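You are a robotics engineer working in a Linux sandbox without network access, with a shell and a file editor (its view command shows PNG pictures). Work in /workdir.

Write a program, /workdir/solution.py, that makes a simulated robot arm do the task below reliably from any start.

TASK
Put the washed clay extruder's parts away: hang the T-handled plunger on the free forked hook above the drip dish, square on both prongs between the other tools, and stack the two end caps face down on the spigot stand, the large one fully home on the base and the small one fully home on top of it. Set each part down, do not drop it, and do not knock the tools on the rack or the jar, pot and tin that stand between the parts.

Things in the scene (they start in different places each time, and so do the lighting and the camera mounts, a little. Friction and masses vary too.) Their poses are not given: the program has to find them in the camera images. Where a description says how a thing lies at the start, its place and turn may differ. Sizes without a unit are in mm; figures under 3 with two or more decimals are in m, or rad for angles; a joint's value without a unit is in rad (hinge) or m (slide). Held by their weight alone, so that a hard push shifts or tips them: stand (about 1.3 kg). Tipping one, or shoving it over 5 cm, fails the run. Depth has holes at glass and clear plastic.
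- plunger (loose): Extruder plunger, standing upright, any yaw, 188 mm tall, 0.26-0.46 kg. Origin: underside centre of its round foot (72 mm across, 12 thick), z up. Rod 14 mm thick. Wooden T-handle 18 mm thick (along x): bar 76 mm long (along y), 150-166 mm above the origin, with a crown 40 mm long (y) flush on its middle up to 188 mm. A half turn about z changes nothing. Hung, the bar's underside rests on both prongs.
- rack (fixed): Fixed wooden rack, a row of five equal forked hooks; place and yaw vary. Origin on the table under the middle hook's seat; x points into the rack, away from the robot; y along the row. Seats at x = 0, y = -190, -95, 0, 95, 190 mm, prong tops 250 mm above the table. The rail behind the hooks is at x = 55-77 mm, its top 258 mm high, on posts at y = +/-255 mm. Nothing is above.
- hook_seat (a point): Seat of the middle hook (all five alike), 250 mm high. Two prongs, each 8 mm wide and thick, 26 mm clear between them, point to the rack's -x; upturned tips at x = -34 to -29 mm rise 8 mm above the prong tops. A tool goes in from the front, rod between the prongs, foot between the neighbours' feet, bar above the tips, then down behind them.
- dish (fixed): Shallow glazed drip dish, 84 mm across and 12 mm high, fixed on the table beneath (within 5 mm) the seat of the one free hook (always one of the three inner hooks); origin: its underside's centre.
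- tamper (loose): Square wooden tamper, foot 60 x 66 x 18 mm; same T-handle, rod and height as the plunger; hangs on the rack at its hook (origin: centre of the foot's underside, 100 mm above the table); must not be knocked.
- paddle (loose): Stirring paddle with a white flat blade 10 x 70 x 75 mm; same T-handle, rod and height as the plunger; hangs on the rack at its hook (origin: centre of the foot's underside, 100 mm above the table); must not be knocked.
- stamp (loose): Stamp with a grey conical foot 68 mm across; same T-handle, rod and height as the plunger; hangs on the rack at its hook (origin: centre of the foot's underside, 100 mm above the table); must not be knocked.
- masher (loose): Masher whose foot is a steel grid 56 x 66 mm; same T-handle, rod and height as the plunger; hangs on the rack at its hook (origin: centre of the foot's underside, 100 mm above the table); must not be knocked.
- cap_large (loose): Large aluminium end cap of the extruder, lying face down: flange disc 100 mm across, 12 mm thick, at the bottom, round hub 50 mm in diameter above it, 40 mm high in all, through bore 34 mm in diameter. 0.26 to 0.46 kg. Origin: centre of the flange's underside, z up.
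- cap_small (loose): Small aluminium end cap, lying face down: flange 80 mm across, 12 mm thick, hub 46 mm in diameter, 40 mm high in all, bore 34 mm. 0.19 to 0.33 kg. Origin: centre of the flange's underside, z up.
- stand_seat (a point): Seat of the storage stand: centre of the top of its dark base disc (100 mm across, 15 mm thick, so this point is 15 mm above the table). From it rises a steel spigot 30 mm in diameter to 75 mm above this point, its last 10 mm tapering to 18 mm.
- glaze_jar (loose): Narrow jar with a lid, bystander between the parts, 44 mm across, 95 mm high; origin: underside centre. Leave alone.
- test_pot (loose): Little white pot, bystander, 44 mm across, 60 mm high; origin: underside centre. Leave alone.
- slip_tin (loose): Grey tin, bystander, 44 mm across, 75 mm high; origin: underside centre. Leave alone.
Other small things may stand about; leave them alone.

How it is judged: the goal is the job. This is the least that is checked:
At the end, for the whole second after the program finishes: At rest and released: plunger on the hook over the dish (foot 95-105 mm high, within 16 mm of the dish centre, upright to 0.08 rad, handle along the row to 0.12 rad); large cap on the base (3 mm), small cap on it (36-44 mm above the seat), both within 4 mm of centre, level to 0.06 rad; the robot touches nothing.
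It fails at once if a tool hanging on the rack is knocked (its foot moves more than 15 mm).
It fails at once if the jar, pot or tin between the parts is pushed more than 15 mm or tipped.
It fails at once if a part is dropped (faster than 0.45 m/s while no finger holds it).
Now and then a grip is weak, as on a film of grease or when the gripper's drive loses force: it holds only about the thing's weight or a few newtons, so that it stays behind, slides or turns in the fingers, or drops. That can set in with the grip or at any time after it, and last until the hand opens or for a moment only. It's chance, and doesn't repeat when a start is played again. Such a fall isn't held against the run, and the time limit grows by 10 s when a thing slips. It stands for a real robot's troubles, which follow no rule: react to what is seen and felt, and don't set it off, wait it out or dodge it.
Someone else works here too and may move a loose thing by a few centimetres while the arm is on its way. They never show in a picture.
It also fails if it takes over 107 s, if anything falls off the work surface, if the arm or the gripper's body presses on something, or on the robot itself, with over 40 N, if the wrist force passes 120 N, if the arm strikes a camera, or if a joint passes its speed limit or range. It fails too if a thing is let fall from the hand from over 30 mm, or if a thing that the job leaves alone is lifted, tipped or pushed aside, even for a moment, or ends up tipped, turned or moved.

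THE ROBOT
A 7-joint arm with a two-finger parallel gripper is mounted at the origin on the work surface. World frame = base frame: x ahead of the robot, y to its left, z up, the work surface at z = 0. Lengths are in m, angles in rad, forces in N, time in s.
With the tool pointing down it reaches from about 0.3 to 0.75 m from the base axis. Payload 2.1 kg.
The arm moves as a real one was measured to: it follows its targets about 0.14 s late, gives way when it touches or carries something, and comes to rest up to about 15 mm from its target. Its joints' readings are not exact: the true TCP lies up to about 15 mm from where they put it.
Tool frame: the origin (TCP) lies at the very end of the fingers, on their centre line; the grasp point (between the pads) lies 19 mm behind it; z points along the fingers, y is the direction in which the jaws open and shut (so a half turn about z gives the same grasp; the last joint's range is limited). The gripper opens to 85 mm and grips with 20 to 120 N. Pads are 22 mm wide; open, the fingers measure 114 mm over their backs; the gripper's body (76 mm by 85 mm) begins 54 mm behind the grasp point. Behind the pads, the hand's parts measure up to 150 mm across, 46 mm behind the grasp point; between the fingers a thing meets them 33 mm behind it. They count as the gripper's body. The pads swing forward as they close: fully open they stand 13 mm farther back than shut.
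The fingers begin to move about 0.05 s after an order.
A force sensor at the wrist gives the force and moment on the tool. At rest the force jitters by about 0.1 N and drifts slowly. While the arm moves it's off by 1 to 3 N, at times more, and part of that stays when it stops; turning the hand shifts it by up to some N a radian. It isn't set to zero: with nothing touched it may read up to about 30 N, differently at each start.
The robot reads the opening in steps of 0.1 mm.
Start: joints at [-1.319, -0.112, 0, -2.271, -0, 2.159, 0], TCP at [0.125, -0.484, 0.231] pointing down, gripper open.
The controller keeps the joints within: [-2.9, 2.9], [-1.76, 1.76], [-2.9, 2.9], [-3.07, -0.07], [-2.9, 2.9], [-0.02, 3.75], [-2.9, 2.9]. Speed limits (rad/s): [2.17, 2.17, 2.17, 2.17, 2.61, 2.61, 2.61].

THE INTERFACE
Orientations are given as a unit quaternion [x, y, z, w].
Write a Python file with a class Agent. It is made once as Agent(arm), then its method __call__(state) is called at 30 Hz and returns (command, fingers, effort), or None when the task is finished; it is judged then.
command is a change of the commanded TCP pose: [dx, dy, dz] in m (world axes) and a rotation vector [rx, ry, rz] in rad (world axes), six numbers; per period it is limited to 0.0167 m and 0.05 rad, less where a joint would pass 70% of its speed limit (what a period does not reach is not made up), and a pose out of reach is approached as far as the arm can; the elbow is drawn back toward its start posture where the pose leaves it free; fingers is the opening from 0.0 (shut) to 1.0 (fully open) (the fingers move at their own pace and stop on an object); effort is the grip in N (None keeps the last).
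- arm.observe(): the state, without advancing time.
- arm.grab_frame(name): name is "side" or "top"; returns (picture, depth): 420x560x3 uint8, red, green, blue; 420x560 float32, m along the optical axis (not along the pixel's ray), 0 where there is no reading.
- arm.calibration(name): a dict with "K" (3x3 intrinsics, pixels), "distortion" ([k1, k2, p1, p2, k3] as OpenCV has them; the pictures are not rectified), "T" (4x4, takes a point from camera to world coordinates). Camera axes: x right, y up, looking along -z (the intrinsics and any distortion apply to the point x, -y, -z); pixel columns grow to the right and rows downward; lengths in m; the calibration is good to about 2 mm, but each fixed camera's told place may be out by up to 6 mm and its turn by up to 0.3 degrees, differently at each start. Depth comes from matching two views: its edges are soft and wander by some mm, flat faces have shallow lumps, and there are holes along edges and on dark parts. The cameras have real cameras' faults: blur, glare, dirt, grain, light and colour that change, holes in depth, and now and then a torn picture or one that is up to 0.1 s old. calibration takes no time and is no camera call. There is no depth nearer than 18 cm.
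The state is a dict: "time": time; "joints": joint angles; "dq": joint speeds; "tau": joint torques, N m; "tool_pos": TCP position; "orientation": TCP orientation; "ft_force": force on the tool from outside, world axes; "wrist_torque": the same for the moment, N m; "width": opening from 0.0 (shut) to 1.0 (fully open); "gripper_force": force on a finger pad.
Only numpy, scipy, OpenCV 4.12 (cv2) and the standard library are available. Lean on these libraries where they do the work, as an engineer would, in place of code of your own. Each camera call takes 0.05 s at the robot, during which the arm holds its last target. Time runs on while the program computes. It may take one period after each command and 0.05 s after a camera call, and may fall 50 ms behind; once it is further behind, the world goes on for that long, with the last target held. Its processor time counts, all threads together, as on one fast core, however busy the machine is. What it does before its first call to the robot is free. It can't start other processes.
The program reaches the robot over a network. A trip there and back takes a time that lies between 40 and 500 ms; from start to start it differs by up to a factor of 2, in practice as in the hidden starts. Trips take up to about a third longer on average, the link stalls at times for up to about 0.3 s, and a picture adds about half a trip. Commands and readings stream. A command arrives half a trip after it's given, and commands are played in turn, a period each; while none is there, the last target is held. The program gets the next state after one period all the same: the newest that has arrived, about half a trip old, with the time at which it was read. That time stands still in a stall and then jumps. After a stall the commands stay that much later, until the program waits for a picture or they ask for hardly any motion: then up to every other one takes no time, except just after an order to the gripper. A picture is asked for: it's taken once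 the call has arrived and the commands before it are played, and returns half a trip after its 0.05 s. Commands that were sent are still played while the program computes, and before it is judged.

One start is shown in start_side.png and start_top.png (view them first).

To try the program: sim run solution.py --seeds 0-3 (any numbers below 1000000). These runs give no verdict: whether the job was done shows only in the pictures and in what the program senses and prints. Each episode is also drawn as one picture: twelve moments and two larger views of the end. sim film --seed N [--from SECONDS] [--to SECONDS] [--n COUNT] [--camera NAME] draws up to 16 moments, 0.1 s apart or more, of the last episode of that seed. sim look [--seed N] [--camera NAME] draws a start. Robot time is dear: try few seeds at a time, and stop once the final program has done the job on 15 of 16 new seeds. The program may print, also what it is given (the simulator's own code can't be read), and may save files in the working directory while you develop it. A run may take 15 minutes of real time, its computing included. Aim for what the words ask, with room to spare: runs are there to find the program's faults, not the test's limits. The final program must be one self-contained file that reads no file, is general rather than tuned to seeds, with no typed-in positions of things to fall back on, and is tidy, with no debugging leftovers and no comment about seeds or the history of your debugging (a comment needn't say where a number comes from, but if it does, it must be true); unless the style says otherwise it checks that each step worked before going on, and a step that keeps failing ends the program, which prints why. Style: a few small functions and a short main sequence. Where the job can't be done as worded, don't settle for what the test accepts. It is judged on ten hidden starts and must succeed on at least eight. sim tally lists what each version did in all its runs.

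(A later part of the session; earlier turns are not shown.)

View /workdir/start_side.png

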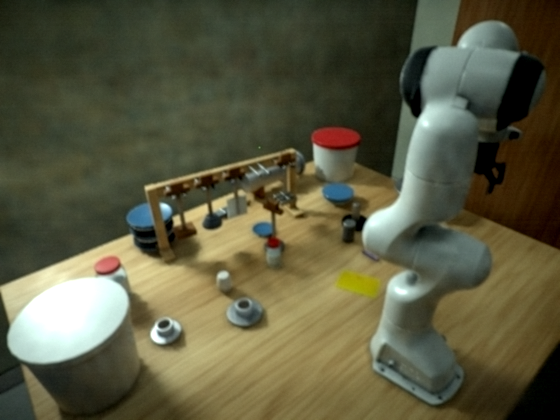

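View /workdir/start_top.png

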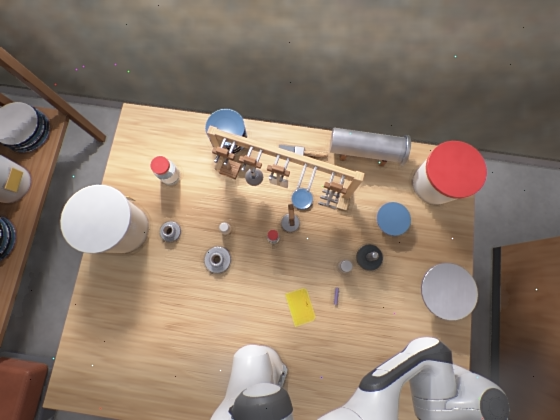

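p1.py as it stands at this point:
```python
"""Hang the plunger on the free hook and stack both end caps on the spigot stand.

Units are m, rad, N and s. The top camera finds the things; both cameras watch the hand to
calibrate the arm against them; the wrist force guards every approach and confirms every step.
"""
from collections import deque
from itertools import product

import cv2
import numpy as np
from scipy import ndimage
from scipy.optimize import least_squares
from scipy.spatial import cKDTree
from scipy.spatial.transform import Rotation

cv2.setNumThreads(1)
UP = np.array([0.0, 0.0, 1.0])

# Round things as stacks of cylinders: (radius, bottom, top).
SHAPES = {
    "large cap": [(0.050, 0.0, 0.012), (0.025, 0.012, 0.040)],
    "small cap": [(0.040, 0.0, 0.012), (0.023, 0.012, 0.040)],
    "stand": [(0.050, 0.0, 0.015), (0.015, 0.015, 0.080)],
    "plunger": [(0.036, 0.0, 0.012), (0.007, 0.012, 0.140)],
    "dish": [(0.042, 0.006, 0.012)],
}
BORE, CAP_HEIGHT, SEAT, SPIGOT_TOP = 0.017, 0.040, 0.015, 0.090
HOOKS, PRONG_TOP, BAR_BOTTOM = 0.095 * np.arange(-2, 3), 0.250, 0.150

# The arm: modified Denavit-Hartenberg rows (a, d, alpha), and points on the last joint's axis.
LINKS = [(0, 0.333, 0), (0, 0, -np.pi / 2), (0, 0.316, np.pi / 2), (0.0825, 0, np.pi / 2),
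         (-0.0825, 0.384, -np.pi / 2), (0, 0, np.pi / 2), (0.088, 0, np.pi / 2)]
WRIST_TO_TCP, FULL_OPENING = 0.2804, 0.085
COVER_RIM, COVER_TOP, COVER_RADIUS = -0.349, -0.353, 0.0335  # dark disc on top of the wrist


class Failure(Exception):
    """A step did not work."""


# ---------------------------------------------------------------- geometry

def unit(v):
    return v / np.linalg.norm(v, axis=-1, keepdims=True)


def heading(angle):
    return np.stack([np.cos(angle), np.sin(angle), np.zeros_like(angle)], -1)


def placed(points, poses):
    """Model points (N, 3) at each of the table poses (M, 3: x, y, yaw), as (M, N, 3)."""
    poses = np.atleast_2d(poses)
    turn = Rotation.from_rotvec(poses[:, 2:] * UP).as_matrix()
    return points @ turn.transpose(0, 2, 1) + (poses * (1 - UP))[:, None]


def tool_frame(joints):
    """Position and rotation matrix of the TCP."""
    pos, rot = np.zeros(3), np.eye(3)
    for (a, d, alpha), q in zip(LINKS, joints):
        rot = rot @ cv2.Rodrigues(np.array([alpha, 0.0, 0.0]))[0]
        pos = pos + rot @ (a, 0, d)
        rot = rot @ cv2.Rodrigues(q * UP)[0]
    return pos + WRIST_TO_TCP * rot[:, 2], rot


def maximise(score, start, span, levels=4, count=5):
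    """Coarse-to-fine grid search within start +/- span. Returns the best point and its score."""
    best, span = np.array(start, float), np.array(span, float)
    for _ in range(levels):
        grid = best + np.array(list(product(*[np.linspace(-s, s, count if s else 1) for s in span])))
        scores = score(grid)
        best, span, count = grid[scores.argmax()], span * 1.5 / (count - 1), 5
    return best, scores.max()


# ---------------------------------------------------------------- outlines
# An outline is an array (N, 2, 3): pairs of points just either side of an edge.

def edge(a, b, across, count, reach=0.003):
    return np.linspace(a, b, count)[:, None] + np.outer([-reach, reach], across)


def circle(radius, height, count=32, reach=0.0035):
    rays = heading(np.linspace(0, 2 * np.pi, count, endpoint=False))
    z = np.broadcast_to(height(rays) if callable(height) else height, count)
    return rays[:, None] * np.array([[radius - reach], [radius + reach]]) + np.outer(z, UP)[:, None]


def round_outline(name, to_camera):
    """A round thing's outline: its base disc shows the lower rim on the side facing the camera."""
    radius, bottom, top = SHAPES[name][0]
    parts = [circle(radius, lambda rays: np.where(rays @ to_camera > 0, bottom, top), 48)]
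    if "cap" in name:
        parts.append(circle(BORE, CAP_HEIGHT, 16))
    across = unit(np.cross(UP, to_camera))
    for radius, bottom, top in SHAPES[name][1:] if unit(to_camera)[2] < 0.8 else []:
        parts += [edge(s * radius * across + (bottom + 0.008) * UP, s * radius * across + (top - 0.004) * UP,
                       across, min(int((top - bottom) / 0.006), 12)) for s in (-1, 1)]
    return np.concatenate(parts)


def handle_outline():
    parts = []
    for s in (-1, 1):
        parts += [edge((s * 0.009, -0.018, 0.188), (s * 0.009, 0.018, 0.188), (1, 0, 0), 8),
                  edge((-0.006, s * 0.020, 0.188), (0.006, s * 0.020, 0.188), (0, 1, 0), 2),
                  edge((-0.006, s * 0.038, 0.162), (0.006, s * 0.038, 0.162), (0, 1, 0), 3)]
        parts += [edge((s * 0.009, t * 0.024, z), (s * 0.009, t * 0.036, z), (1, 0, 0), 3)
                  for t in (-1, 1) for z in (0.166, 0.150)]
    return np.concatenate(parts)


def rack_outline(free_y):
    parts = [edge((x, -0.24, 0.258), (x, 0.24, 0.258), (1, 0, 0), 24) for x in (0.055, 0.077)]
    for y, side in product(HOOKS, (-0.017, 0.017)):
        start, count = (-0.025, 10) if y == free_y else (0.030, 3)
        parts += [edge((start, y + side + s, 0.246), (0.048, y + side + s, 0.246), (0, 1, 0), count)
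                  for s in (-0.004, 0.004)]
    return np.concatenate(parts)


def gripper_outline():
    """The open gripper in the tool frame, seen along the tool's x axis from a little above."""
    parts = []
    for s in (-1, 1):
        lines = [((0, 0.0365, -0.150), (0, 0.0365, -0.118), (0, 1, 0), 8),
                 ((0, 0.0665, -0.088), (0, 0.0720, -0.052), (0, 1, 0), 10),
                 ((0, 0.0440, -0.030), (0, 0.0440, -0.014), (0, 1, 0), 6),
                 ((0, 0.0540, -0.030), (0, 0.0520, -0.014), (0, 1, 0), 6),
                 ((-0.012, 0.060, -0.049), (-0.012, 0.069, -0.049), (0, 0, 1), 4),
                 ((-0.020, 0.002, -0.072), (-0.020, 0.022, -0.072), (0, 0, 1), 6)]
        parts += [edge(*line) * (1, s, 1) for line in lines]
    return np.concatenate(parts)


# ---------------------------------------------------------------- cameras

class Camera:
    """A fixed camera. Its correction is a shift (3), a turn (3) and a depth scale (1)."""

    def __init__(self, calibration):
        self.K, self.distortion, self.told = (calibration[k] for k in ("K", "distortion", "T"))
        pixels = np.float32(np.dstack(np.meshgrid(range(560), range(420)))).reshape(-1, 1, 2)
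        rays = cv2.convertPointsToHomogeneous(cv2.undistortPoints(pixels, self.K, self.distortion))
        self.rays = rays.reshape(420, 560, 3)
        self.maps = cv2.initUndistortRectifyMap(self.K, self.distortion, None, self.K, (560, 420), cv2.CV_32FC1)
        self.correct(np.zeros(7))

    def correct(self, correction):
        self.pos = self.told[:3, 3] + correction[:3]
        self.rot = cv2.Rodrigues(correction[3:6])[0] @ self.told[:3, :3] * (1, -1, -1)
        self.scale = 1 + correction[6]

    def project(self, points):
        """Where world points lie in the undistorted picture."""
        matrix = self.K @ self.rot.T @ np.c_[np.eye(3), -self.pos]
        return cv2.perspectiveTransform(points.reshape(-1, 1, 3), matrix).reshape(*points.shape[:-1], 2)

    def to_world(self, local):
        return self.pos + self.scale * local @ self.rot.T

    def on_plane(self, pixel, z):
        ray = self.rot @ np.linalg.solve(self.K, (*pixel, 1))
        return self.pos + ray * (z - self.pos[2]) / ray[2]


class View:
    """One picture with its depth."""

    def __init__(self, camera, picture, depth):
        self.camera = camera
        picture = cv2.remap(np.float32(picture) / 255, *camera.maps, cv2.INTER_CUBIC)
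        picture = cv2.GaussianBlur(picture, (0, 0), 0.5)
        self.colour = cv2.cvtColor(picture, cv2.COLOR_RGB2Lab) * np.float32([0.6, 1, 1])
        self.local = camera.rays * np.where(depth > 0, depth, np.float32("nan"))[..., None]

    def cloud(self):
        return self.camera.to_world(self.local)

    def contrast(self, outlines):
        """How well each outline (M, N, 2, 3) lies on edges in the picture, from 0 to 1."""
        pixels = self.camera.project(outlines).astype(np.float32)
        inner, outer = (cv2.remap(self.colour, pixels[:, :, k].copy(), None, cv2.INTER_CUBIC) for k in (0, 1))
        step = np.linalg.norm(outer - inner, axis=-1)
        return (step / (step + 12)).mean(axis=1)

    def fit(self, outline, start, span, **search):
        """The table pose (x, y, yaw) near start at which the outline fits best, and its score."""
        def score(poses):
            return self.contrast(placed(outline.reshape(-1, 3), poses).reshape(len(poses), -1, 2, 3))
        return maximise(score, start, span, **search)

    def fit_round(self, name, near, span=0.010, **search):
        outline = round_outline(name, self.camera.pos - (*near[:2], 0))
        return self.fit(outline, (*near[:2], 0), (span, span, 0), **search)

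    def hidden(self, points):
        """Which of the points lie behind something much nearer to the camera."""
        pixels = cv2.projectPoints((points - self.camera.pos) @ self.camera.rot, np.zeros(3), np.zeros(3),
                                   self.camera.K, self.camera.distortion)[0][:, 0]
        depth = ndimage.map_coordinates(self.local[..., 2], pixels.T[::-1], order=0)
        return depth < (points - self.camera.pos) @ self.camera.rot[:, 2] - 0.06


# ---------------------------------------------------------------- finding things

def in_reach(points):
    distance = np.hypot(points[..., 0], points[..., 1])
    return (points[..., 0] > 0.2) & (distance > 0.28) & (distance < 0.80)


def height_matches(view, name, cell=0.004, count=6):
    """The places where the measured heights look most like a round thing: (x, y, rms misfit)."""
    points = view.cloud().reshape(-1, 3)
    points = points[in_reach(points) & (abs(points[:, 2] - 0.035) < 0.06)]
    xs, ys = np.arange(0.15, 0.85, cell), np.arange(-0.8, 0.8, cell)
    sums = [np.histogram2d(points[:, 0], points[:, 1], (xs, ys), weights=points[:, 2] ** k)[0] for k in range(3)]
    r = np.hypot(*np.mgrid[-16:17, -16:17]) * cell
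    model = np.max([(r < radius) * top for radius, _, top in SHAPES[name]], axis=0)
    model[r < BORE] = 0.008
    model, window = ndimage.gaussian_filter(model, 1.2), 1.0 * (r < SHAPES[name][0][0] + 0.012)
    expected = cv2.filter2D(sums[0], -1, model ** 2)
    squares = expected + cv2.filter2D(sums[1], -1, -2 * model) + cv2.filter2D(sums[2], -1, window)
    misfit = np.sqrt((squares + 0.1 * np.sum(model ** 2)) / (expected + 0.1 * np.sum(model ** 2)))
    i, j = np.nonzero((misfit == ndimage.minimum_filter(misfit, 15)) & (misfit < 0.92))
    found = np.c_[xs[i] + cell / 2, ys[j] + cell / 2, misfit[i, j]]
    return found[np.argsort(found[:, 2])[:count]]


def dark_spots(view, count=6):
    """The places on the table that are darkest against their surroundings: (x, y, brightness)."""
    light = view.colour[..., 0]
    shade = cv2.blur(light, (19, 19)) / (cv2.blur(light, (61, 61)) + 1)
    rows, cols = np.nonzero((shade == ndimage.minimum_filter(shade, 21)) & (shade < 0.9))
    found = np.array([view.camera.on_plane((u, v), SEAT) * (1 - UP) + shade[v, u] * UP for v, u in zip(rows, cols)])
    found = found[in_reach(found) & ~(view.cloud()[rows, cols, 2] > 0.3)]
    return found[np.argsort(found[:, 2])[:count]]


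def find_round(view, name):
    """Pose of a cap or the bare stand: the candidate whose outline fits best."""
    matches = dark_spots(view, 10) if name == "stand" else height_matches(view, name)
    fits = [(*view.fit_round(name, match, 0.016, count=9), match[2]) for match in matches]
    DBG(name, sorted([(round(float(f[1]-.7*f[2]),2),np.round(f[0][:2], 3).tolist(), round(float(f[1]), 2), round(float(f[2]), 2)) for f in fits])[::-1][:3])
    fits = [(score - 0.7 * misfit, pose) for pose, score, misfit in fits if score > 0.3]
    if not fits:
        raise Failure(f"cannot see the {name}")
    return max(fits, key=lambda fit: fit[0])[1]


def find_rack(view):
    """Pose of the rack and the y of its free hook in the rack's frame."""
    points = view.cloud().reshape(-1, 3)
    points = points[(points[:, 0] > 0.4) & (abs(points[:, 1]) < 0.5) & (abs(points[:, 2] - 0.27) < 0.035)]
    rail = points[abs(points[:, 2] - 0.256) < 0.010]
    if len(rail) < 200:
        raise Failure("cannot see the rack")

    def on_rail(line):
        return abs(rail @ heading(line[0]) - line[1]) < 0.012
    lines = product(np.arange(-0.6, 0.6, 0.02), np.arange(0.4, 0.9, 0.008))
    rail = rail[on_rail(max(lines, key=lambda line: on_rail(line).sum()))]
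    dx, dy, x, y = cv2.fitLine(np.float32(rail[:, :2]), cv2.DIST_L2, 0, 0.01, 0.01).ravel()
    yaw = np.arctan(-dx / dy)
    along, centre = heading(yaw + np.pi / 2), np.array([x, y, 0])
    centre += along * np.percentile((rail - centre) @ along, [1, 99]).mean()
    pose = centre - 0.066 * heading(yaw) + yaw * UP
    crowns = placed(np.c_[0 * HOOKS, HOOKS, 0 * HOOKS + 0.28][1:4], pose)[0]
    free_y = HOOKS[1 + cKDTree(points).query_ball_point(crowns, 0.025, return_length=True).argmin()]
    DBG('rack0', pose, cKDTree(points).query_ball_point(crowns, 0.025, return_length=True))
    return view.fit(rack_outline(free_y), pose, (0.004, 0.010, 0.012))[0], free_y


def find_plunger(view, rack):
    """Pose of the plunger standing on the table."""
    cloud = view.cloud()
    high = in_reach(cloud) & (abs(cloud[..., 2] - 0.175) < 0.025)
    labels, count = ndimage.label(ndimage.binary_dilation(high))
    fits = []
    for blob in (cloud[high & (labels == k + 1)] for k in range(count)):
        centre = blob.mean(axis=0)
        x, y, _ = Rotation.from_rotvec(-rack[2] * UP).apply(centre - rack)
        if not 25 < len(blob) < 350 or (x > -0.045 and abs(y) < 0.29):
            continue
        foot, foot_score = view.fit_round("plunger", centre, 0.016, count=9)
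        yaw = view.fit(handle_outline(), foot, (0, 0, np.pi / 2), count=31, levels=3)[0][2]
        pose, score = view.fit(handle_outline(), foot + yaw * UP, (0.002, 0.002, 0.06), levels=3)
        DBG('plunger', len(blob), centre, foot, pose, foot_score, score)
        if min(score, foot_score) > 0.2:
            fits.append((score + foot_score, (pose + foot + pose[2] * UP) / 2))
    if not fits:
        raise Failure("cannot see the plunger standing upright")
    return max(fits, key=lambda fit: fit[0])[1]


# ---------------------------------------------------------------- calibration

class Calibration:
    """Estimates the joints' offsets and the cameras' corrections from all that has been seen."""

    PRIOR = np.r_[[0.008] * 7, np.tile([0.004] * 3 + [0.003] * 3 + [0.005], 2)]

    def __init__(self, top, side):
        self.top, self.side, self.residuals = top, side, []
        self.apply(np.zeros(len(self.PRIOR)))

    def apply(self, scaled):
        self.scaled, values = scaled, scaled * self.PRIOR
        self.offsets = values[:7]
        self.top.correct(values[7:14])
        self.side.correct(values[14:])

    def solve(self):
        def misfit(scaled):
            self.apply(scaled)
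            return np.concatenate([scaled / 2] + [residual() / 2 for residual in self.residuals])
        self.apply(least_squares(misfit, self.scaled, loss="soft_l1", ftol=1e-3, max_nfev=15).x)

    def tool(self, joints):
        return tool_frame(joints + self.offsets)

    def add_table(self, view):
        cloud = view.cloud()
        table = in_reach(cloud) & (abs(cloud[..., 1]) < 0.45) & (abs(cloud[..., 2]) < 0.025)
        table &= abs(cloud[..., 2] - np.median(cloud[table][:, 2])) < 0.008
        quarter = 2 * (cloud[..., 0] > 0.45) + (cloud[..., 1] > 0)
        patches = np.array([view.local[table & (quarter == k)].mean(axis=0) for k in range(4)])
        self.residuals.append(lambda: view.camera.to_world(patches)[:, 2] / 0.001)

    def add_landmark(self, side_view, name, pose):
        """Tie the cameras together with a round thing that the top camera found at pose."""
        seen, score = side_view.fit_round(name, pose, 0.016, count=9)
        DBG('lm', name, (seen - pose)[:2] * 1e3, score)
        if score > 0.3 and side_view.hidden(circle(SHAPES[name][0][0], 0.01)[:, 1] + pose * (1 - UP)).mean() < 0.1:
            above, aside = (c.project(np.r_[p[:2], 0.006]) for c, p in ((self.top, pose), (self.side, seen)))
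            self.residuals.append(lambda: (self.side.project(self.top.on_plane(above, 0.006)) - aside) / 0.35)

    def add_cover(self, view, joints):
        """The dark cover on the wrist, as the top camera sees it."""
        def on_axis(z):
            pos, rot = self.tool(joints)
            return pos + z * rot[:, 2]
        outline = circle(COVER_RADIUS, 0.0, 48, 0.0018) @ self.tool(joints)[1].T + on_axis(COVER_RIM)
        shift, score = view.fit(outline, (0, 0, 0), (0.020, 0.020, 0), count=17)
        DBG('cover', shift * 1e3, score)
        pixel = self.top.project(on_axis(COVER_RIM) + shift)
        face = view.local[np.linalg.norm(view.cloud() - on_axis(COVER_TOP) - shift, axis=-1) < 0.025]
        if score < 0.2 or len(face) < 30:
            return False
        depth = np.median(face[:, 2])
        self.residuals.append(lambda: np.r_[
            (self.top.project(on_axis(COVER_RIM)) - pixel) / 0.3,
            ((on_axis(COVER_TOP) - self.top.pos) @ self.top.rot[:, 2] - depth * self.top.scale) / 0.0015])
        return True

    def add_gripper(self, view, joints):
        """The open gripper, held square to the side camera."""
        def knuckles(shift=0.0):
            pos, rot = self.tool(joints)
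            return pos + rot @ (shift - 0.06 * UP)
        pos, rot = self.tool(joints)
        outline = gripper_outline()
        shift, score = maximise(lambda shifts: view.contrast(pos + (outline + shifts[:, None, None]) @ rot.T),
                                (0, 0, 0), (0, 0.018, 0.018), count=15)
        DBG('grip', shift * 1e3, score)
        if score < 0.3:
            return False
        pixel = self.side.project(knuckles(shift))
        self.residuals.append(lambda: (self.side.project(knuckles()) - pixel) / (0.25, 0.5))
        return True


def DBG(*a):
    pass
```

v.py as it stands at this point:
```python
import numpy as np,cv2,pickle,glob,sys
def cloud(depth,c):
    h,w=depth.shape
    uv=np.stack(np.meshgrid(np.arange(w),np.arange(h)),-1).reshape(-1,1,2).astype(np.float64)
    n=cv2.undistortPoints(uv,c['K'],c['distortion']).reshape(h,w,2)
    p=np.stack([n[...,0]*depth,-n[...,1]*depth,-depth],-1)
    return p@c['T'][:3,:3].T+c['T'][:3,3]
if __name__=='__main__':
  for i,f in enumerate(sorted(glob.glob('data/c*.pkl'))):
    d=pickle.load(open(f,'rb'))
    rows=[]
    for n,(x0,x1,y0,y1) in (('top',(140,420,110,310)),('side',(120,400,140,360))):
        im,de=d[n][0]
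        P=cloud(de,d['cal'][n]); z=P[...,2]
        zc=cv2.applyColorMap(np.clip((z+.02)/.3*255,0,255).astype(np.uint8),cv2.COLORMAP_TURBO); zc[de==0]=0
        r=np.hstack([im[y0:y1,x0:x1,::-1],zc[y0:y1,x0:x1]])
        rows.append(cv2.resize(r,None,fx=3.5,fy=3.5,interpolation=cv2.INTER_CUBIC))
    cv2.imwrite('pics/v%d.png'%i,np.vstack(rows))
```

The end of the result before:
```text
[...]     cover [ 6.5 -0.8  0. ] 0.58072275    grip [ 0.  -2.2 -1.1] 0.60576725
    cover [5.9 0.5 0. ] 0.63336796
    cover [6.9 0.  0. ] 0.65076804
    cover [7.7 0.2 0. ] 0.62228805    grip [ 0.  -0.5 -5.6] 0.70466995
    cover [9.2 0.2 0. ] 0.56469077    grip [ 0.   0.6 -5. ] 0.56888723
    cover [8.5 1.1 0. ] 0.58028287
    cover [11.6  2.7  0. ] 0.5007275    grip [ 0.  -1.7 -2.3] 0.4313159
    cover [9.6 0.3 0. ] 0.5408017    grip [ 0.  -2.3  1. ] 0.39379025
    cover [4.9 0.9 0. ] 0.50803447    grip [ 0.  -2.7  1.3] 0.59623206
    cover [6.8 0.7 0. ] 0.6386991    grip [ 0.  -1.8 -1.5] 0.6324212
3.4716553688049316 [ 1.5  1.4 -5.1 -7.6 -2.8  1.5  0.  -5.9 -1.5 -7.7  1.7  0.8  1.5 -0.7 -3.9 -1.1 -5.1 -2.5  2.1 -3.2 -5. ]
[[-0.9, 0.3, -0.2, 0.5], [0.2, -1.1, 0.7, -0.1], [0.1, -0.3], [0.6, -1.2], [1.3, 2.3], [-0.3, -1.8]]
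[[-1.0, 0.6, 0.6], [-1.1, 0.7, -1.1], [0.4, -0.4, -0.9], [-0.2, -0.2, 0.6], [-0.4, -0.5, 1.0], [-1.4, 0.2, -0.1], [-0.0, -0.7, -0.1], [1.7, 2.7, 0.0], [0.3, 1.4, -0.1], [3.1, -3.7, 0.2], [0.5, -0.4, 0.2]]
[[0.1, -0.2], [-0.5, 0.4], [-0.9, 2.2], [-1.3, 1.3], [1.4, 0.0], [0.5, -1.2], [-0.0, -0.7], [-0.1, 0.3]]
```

```bash
cd /workdir; python3 - <<'E'
s=open('p1.py').read()
s=s.replace("from scipy.optimize import least_squares","from scipy.optimize import approx_fprime, least_squares")
s=s.replace('"dish": [(0.042, 0.006, 0.012)],','"dish": [(0.042, 0.0, 0.012)],\n    "loaded stand": [(0.050, 0.0, 0.027), (0.025, 0.027, 0.055)],')
a=s.index('    def __init__(self, top, side):'); b=s.index('    def tool(')
s=s[:a]+'''    def __init__(self, top, side):
        self.top, self.side = top, side
        self.matrix, self.target = np.eye(len(self.PRIOR)), np.zeros(len(self.PRIOR))
        self.apply(self.target)

    def apply(self, scaled):
        self.scaled, values = scaled, scaled * self.PRIOR
        self.offsets = values[:7]
        self.top.correct(values[7:14])
        self.side.correct(values[14:])

    def add(self, residual):
        """Linearise one more residual (in standard deviations) and solve again, robust to outliers."""
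        def at(scaled):
            self.apply(scaled)
            return residual()
        start = self.scaled
        slope = approx_fprime(start, at, 0.01)
        self.matrix, self.target = np.vstack([self.matrix, slope]), np.r_[self.target, slope @ start - at(start)]
        self.apply(least_squares(lambda x: self.matrix @ x - self.target, start, lambda x: self.matrix.copy(),
                                 loss="huber", f_scale=1.5, ftol=1e-4).x)

'''+s[b:]
s=s.replace("self.residuals.append(","self.add(").replace("- aside) / 0.35)","- aside) / (0.35, 0.9))")
s=s.replace("(self.top.project(on_axis(COVER_RIM)) - pixel) / 0.3,","(self.top.project(on_axis(COVER_RIM)) - pixel) / 0.4,").replace("/ (0.25, 0.5))","/ (0.3, 0.7))")
s=s[:s.index('def DBG')]
open('p1.py','w').write(s)
E
cat > p2.py <<'E'
# ---------------------------------------------------------------- planning

CARRY = 0.120      # height of a carried part's underside: above jar, pot, tin and spigot
LANE = 0.140       # long moves keep this far in front of the row of hooks
LOOKOUT = np.array([0.26, 0.0, 0.33])  # the arm hides nothing from the top camera here

# height: of the TCP above the part's origin; turn: of the hand against the part (None: any).
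Grip = namedtuple("Grip", "height width opening turn penalty")
GRIPS = {"plunger": [Grip(0.163, 0.018, 0.046, np.pi / 2, 0.0), Grip(0.169, 0.040, 0.064, 0.0, 0.5)],
         "large cap": [Grip(0.021, 0.050, 0.072, None, 0.0)],
         "small cap": [Grip(0.018, 0.046, 0.068, None, 0.0)]}
# path: the TCP's way in (lane, hover, above, goal); rot: the hand's rotation all along it.
Approach = namedtuple("Approach", "cost clearance path rot")


def hand_rotation(yaw, tilt=0.0):
    """Fingers down, turned by yaw and tilted about the jaws' axis."""
    return Rotation.from_euler("ZYX", (yaw, tilt, np.pi))


def box_points(low, high, step=0.008):
    return np.array(list(product(*[np.linspace(a, b, int((b - a) / step) + 2) for a, b in zip(low, high)])))


def rack_points(empty_hook):
    boxes = [((0.055, -0.266, 0.236), (0.077, 0.266, 0.258))]
    boxes += [((0.055, y - 0.011, 0.0), (0.077, y + 0.011, 0.258)) for y in (-0.255, 0.255)]
    for y in HOOKS:
        boxes += [((-0.034, y + s - 0.004, 0.242), (0.055, y + s + 0.004, 0.254)) for s in (-0.017, 0.017)]
        if y != empty_hook:
            boxes += [((-dx, y - dy, bottom), (dx, y + dy, top)) for dx, dy, bottom, top in
                      ((0.009, 0.038, 0.250, 0.266), (0.009, 0.020, 0.266, 0.288), (0.007, 0.007, 0.175, 0.250),
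                       (0.007, 0.035, 0.118, 0.175), (0.031, 0.033, 0.100, 0.118))]
    return np.vstack([box_points(*box) for box in boxes])


def in_rack(points, rack):
    """World points in the rack's frame."""
    return Rotation.from_rotvec(-rack[2] * UP).apply(points - rack * (1 - UP))


def obstacles(view, rack, empty_hook, apart_from):
    """All that stands on the table, apart from the things at the given (pose, radius), and the rack."""
    points = view.cloud().reshape(-1, 3)
    points = points[in_reach(points) & (abs(points[:, 2] - 0.125) < 0.1)]
    x, y, z = in_rack(points, rack).T
    keep = ~((x > -0.05) & (abs(y) < 0.29) & (z > 0.05 + 0.05 * (x < -0.03)))
    for pose, radius in apart_from:
        keep &= np.linalg.norm(points[:, :2] - pose[:2], axis=1) > radius
    points = points[keep]
    points = points[cKDTree(points).query_ball_point(points, 0.008, return_length=True) > 3]
    columns = [points * (1, 1, share) for share in (1, 0.75, 0.5, 0.25)]
    return cKDTree(np.vstack(columns + [placed(rack_points(empty_hook), rack)[0]]))


def hand_spheres(rot, opening, outward):
    """The hand and the wrist as spheres (x, y, z, radius) about the TCP, in world axes."""
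    jaw = opening / 2
    spheres = [(0, 0, -z, 0.043 + 0.003 * (z > 0.2)) for z in np.arange(0.095, 0.33, 0.028)]
    spheres += [(x, y, -0.205, 0.022) for x, y in ((0.064, 0.036), (0.036, 0.064))]
    for s in (-1, 1):
        spheres += [(x, s * (jaw + 0.007), -z, 0.008) for x in (-0.005, 0.005) for z in (0.010, 0.026)]
        spheres += [(0, s * (jaw + 0.016), -0.050, 0.016), (0, s * (jaw / 2 + 0.035), -0.072, 0.017),
                    (0, s * 0.051, -0.095, 0.017)]
    spheres = np.array(spheres)
    spheres[:, :3] = rot.apply(spheres[:, :3])
    axis, forearm = rot.apply(UP), unit(outward - 0.8 * UP)
    hinge = unit(np.cross(forearm, axis))
    centre = -WRIST_TO_TCP * axis + 0.088 * np.cross(hinge, axis)
    return np.vstack([spheres] + [np.r_[centre + k * hinge, 0.052] for k in (-0.01, 0.02, 0.055, 0.09)])


def plan_approach(tree, rack, part, grip, tilt, origin, rise, part_yaw, setbacks):
    """The clearest way to bring the hand, and the part in it, to the part's origin at a place."""
    bearing, away = np.arctan2(origin[1], origin[0]), -heading(rack[2])
    yaws = (bearing + np.linspace(-2.4, 2.4, 17) if grip.turn is None
            else part_yaw + grip.turn + np.pi * np.arange(-3, 3))
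    goal = origin + grip.height * UP
    rim = (SHAPES[part][0][0] - 0.006) * heading(np.linspace(0, 2 * np.pi, 16, endpoint=False))
    rim = np.c_[rim + (0.006 - grip.height) * UP, np.full(16, 0.006)]
    options = []
    for yaw in yaws[abs(yaws - bearing) < 2.45]:
        rot = hand_rotation(yaw, tilt)
        spheres = np.vstack([hand_spheres(rot, grip.opening, heading(bearing)), rim])
        for setback in setbacks:
            hover = goal + setback * away + max(rise, CARRY - origin[2]) * UP
            lane = hover + max(0, in_rack(hover, rack)[0] + LANE) * away
            path = np.array([lane, hover, goal + rise * UP, goal])
            stops = np.linspace(path[:-1], path[1:], 4)[1:].reshape(-1, 1, 3)
            gaps = tree.query(stops + spheres[:, :3], distance_upper_bound=0.08)[0].min(axis=0) - spheres[:, 3]
            cost = np.exp(-np.minimum(gaps, 0.03) / 0.006).sum() + 0.08 * abs(yaw - bearing) + 5 * setback
            options.append(Approach(cost, gaps.min(), path, rot))
    return min(options, key=lambda option: option.cost)


def plan_transfer(tree, rack, part, pose, home):
    """The grip and the approaches for picking the part at pose and setting it down at home."""
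    rise, setbacks = (0.04, [0.07]) if part == "plunger" else (SPIGOT_TOP + 0.010 - home[2], [0.0, 0.04])
    plans = []
    for lean in (0.0, 0.17, 0.34, 0.5):
        for grip, tilt in product(GRIPS[part], {-lean, lean}):
            pick = plan_approach(tree, rack, part, grip, tilt, pose * (1 - UP), 0.03, pose[2], [0.0, 0.04])
            place = plan_approach(tree, rack, part, grip, tilt, home, rise, rack[2], setbacks)
            plans.append((pick.cost + place.cost + grip.penalty + 8 * lean ** 2, grip, pick, place))
        _, grip, pick, place = min(plans, key=lambda plan: plan[0])
        if min(pick.clearance, place.clearance + 0.01 * (part == "plunger")) > 0.012:
            break
    return grip, pick, place


E
cat > t3.py <<'E'
import pickle,glob,sys,time
src=open('p1.py').read().replace('import deque','import deque, namedtuple')+open('p2.py').read()+'def DBG(*a): pass'
exec(src)
np.set_printoptions(suppress=True,linewidth=200,precision=3)
for i,f in enumerate(sorted(glob.glob('data/c*.pkl'))):
    d=pickle.load(open(f,'rb'))
    top,side=Camera(d['cal']['top']),Camera(d['cal']['side']); c=Calibration(top,side)
    v=View(top,*d['top'][0]); c.add_table(v)
    rack,fy=find_rack(v); P={n:find_round(v,n) for n in('large cap','small cap','stand')}; P['plunger']=find_plunger(v,rack)
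    seat=placed(np.array([[0,fy,0.1]]),rack)[0,0]; gone=[]; o=''
    for n,home in(('plunger',seat),('large cap',P['stand']+.015*UP),('small cap',P['stand']+.055*UP)):
        t=time.time(); gone.append((P[n],.06))
        tree=obstacles(v,rack,fy if n=='plunger' else None,gone+([(P['stand'],.055)] if n!='plunger' else []))
        g,a,b=plan_transfer(tree,rack,n,P[n],home)
        e=a.rot.as_euler('ZYX')
        o+='| w%2d tilt %5.2f pick %3.0f sb%2.0f place %3.0f sb%2.0f %.1fs '%(g.width*1e3,e[1],a.clearance*1e3,np.hypot(*(a.path[1]-a.path[2])[:2])*1e3,min(b.clearance,1)*1e3,np.hypot(*(b.path[1]-b.path[2])[:2])*1e3,time.time()-t)
    print('%2d'%i,o)
E
OMP_NUM_THREADS=1 python3 t3.py
```

```text
 0 | w18 tilt  0.00 pick  39 sb 0 place  13 sb70 0.1s | w50 tilt  0.00 pick  29 sb 0 place  49 sb 0 0.1s | w46 tilt  0.00 pick  39 sb 0 place  59 sb 0 0.2s 
 1 | w18 tilt  0.00 pick  32 sb 0 place  13 sb70 0.1s | w50 tilt  0.00 pick  25 sb 0 place   7 sb 0 0.9s | w46 tilt -0.17 pick  13 sb40 place  17 sb 0 0.3s 
 2 | w18 tilt  0.00 pick  51 sb 0 place  13 sb70 0.1s | w50 tilt  0.00 pick inf sb 0 place  20 sb 0 0.2s | w46 tilt  0.00 pick  38 sb 0 place  34 sb 0 0.2s 
 3 | w18 tilt  0.00 pick  25 sb 0 place  13 sb70 0.1s | w50 tilt -0.17 pick  23 sb 0 place   0 sb 0 0.7s | w46 tilt -0.17 pick  24 sb 0 place  10 sb 0 1.1s 
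 4 | w18 tilt  0.00 pick  43 sb 0 place  13 sb70 0.1s | w50 tilt  0.00 pick  27 sb 0 place 1000 sb 0 0.2s | w46 tilt  0.00 pick inf sb 0 place 1000 sb 0 0.1s 
 5 | w18 tilt -0.17 pick  11 sb40 place  11 sb70 0.2s | w50 tilt  0.00 pick  32 sb 0 place  44 sb 0 0.2s | w46 tilt  0.00 pick  17 sb 0 place  47 sb 0 0.2s 
 6 | w18 tilt  0.00 pick inf sb 0 place  13 sb70 0.1s | w50 tilt  0.00 pick  26 sb 0 place  30 sb 0 0.1s | w46 tilt  0.00 pick  34 sb 0 place  35 sb 0 0.2s 
 7 | w40 tilt -0.50 pick   6 sb40 place  12 sb70 0.1s | w50 tilt  0.00 pick  27 sb 0 place  34 sb 0 0.2s | w46 tilt  0.00 pick  21 sb 0 place  46 sb 0 0.2s 
 8 | w18 tilt  0.00 pick  35 sb 0 place  13 sb70 0.1s | w50 tilt  0.00 pick  41 sb 0 place  35 sb 0 0.1s | w46 tilt  0.00 pick  30 sb 0 place  46 sb 0 0.3s 
 9 | w18 tilt -0.17 pick  15 sb40 place  11 sb70 0.1s | w50 tilt  0.00 pick  53 sb 0 place  70 sb 0 0.4s | w46 tilt  0.00 pick  56 sb 0 place 1000 sb 0 0.5s 
10 | w18 tilt  0.00 pick  41 sb 0 place  13 sb70 0.1s | w50 tilt  0.00 pick  28 sb 0 place  44 sb 0 0.2s | w46 tilt  0.00 pick  56 sb 0 place  57 sb 0 0.2s 
11 | w18 tilt  0.00 pick  30 sb 0 place  13 sb70 0.1s | w50 tilt -0.17 pick  56 sb 0 place  14 sb 0 0.3s | w46 tilt  0.00 pick  45 sb 0 place  14 sb 0 0.1s 
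12 | w18 tilt  0.00 pick  41 sb 0 place  13 sb70 0.1s | w50 tilt -0.50 pick inf sb 0 place  -6 sb 0 0.5s | w46 tilt -0.50 pick  25 sb 0 place  -5 sb40 0.8s 
13 | w18 tilt  0.00 pick  62 sb 0 place  13 sb70 0.1s | w50 tilt  0.00 pick  30 sb 0 place  49 sb 0 0.1s | w46 tilt  0.00 pick  32 sb 0 place  63 sb 0 0.1s 
14 | w18 tilt  0.00 pick  50 sb 0 place  13 sb70 0.1s | w50 tilt  0.00 pick  67 sb 0 place  65 sb 0 0.1s | w46 tilt  0.00 pick  25 sb 0 place 1000 sb 0 0.2s 
15 | w18 tilt  0.00 pick inf sb 0 place  13 sb70 0.1s | w50 tilt  0.00 pick  47 sb 0 place  55 sb 0 0.2s | w46 tilt  0.00 pick  32 sb 0 place  65 sb 0 0.5s 
16 | w40 tilt  0.00 pick  17 sb 0 place  14 sb70 0.1s | w50 tilt  0.17 pick  24 sb 0 place  37 sb 0 0.5s | w46 tilt  0.00 pick  35 sb 0 place  52 sb 0 0.2s 
17 | w18 tilt  0.00 pick  47 sb 0 place  13 sb70 0.1s | w50 tilt  0.00 pick  45 sb 0 place  57 sb 0 0.3s | w46 tilt  0.00 pick  61 sb 0 place  72 sb 0 0.2s 
18 | w18 tilt  0.00 pick  47 sb 0 place  13 sb70 0.1s | w50 tilt  0.00 pick  28 sb 0 place  45 sb 0 0.1s | w46 tilt  0.00 pick inf sb 0 place  46 sb 0 0.1s 
19 | w18 tilt  0.00 pick  65 sb 0 place  13 sb70 0.1s | w50 tilt  0.00 pick  39 sb 0 place  68 sb 0 0.1s | w46 tilt -0.17 pick  14 sb40 place 1000 sb 0 0.4s 
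20 | w18 tilt  0.00 pick  52 sb 0 place  13 sb70 0.1s | w50 tilt -0.17 pick  31 sb 0 place  11 sb 0 1.3s | w46 tilt -0.17 pick  27 sb 0 place  21 sb 0 0.4s 
21 | w18 tilt  0.00 pick  29 sb 0 place  13 sb70 0.1s | w50 tilt  0.00 pick  23 sb 0 place  23 sb 0 0.2s | w46 tilt  0.00 pick  40 sb 0 place  29 sb 0 0.2s 
22 | w18 tilt  0.00 pick  15 sb 0 place  13 sb70 0.1s | w50 tilt -0.17 pick inf sb 0 place  -3 sb 0 1.3s | w46 tilt -0.17 pick  21 sb 0 place  -1 sb 0 1.1s 
23 | w18 tilt  0.00 pick  21 sb 0 place  13 sb70 0.1s | w50 tilt  0.00 pick  26 sb 0 place  26 sb 0 0.2s | w46 tilt  0.00 pick  36 sb 0 place  30 sb 0 0.2s 
24 | w18 tilt  0.00 pick  40 sb 0 place  13 sb70 0.1s | w50 tilt -0.34 pick  20 sb40 place  32 sb 0 0.6s | w46 tilt  0.00 pick  51 sb 0 place  41 sb 0 0.1s 
25 | w18 tilt  0.00 pick  35 sb 0 place  13 sb70 0.1s | w50 tilt  0.00 pick  30 sb 0 place  54 sb 0 0.2s | w46 tilt  0.00 pick  67 sb 0 place  64 sb 0 0.2s 
26 | w18 tilt  0.00 pick  46 sb 0 place  13 sb70 0.1s | w50 tilt  0.00 pick  57 sb 0 place  44 sb 0 0.2s | w46 tilt  0.00 pick  19 sb 0 place  54 sb 0 0.2s 
27 | w18 tilt  0.00 pick inf sb 0 place  13 sb70 0.1s | w50 tilt  0.00 pick  49 sb 0 place 1000 sb 0 0.2s | w46 tilt  0.00 pick  51 sb 0 place 1000 sb 0 0.2s
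```

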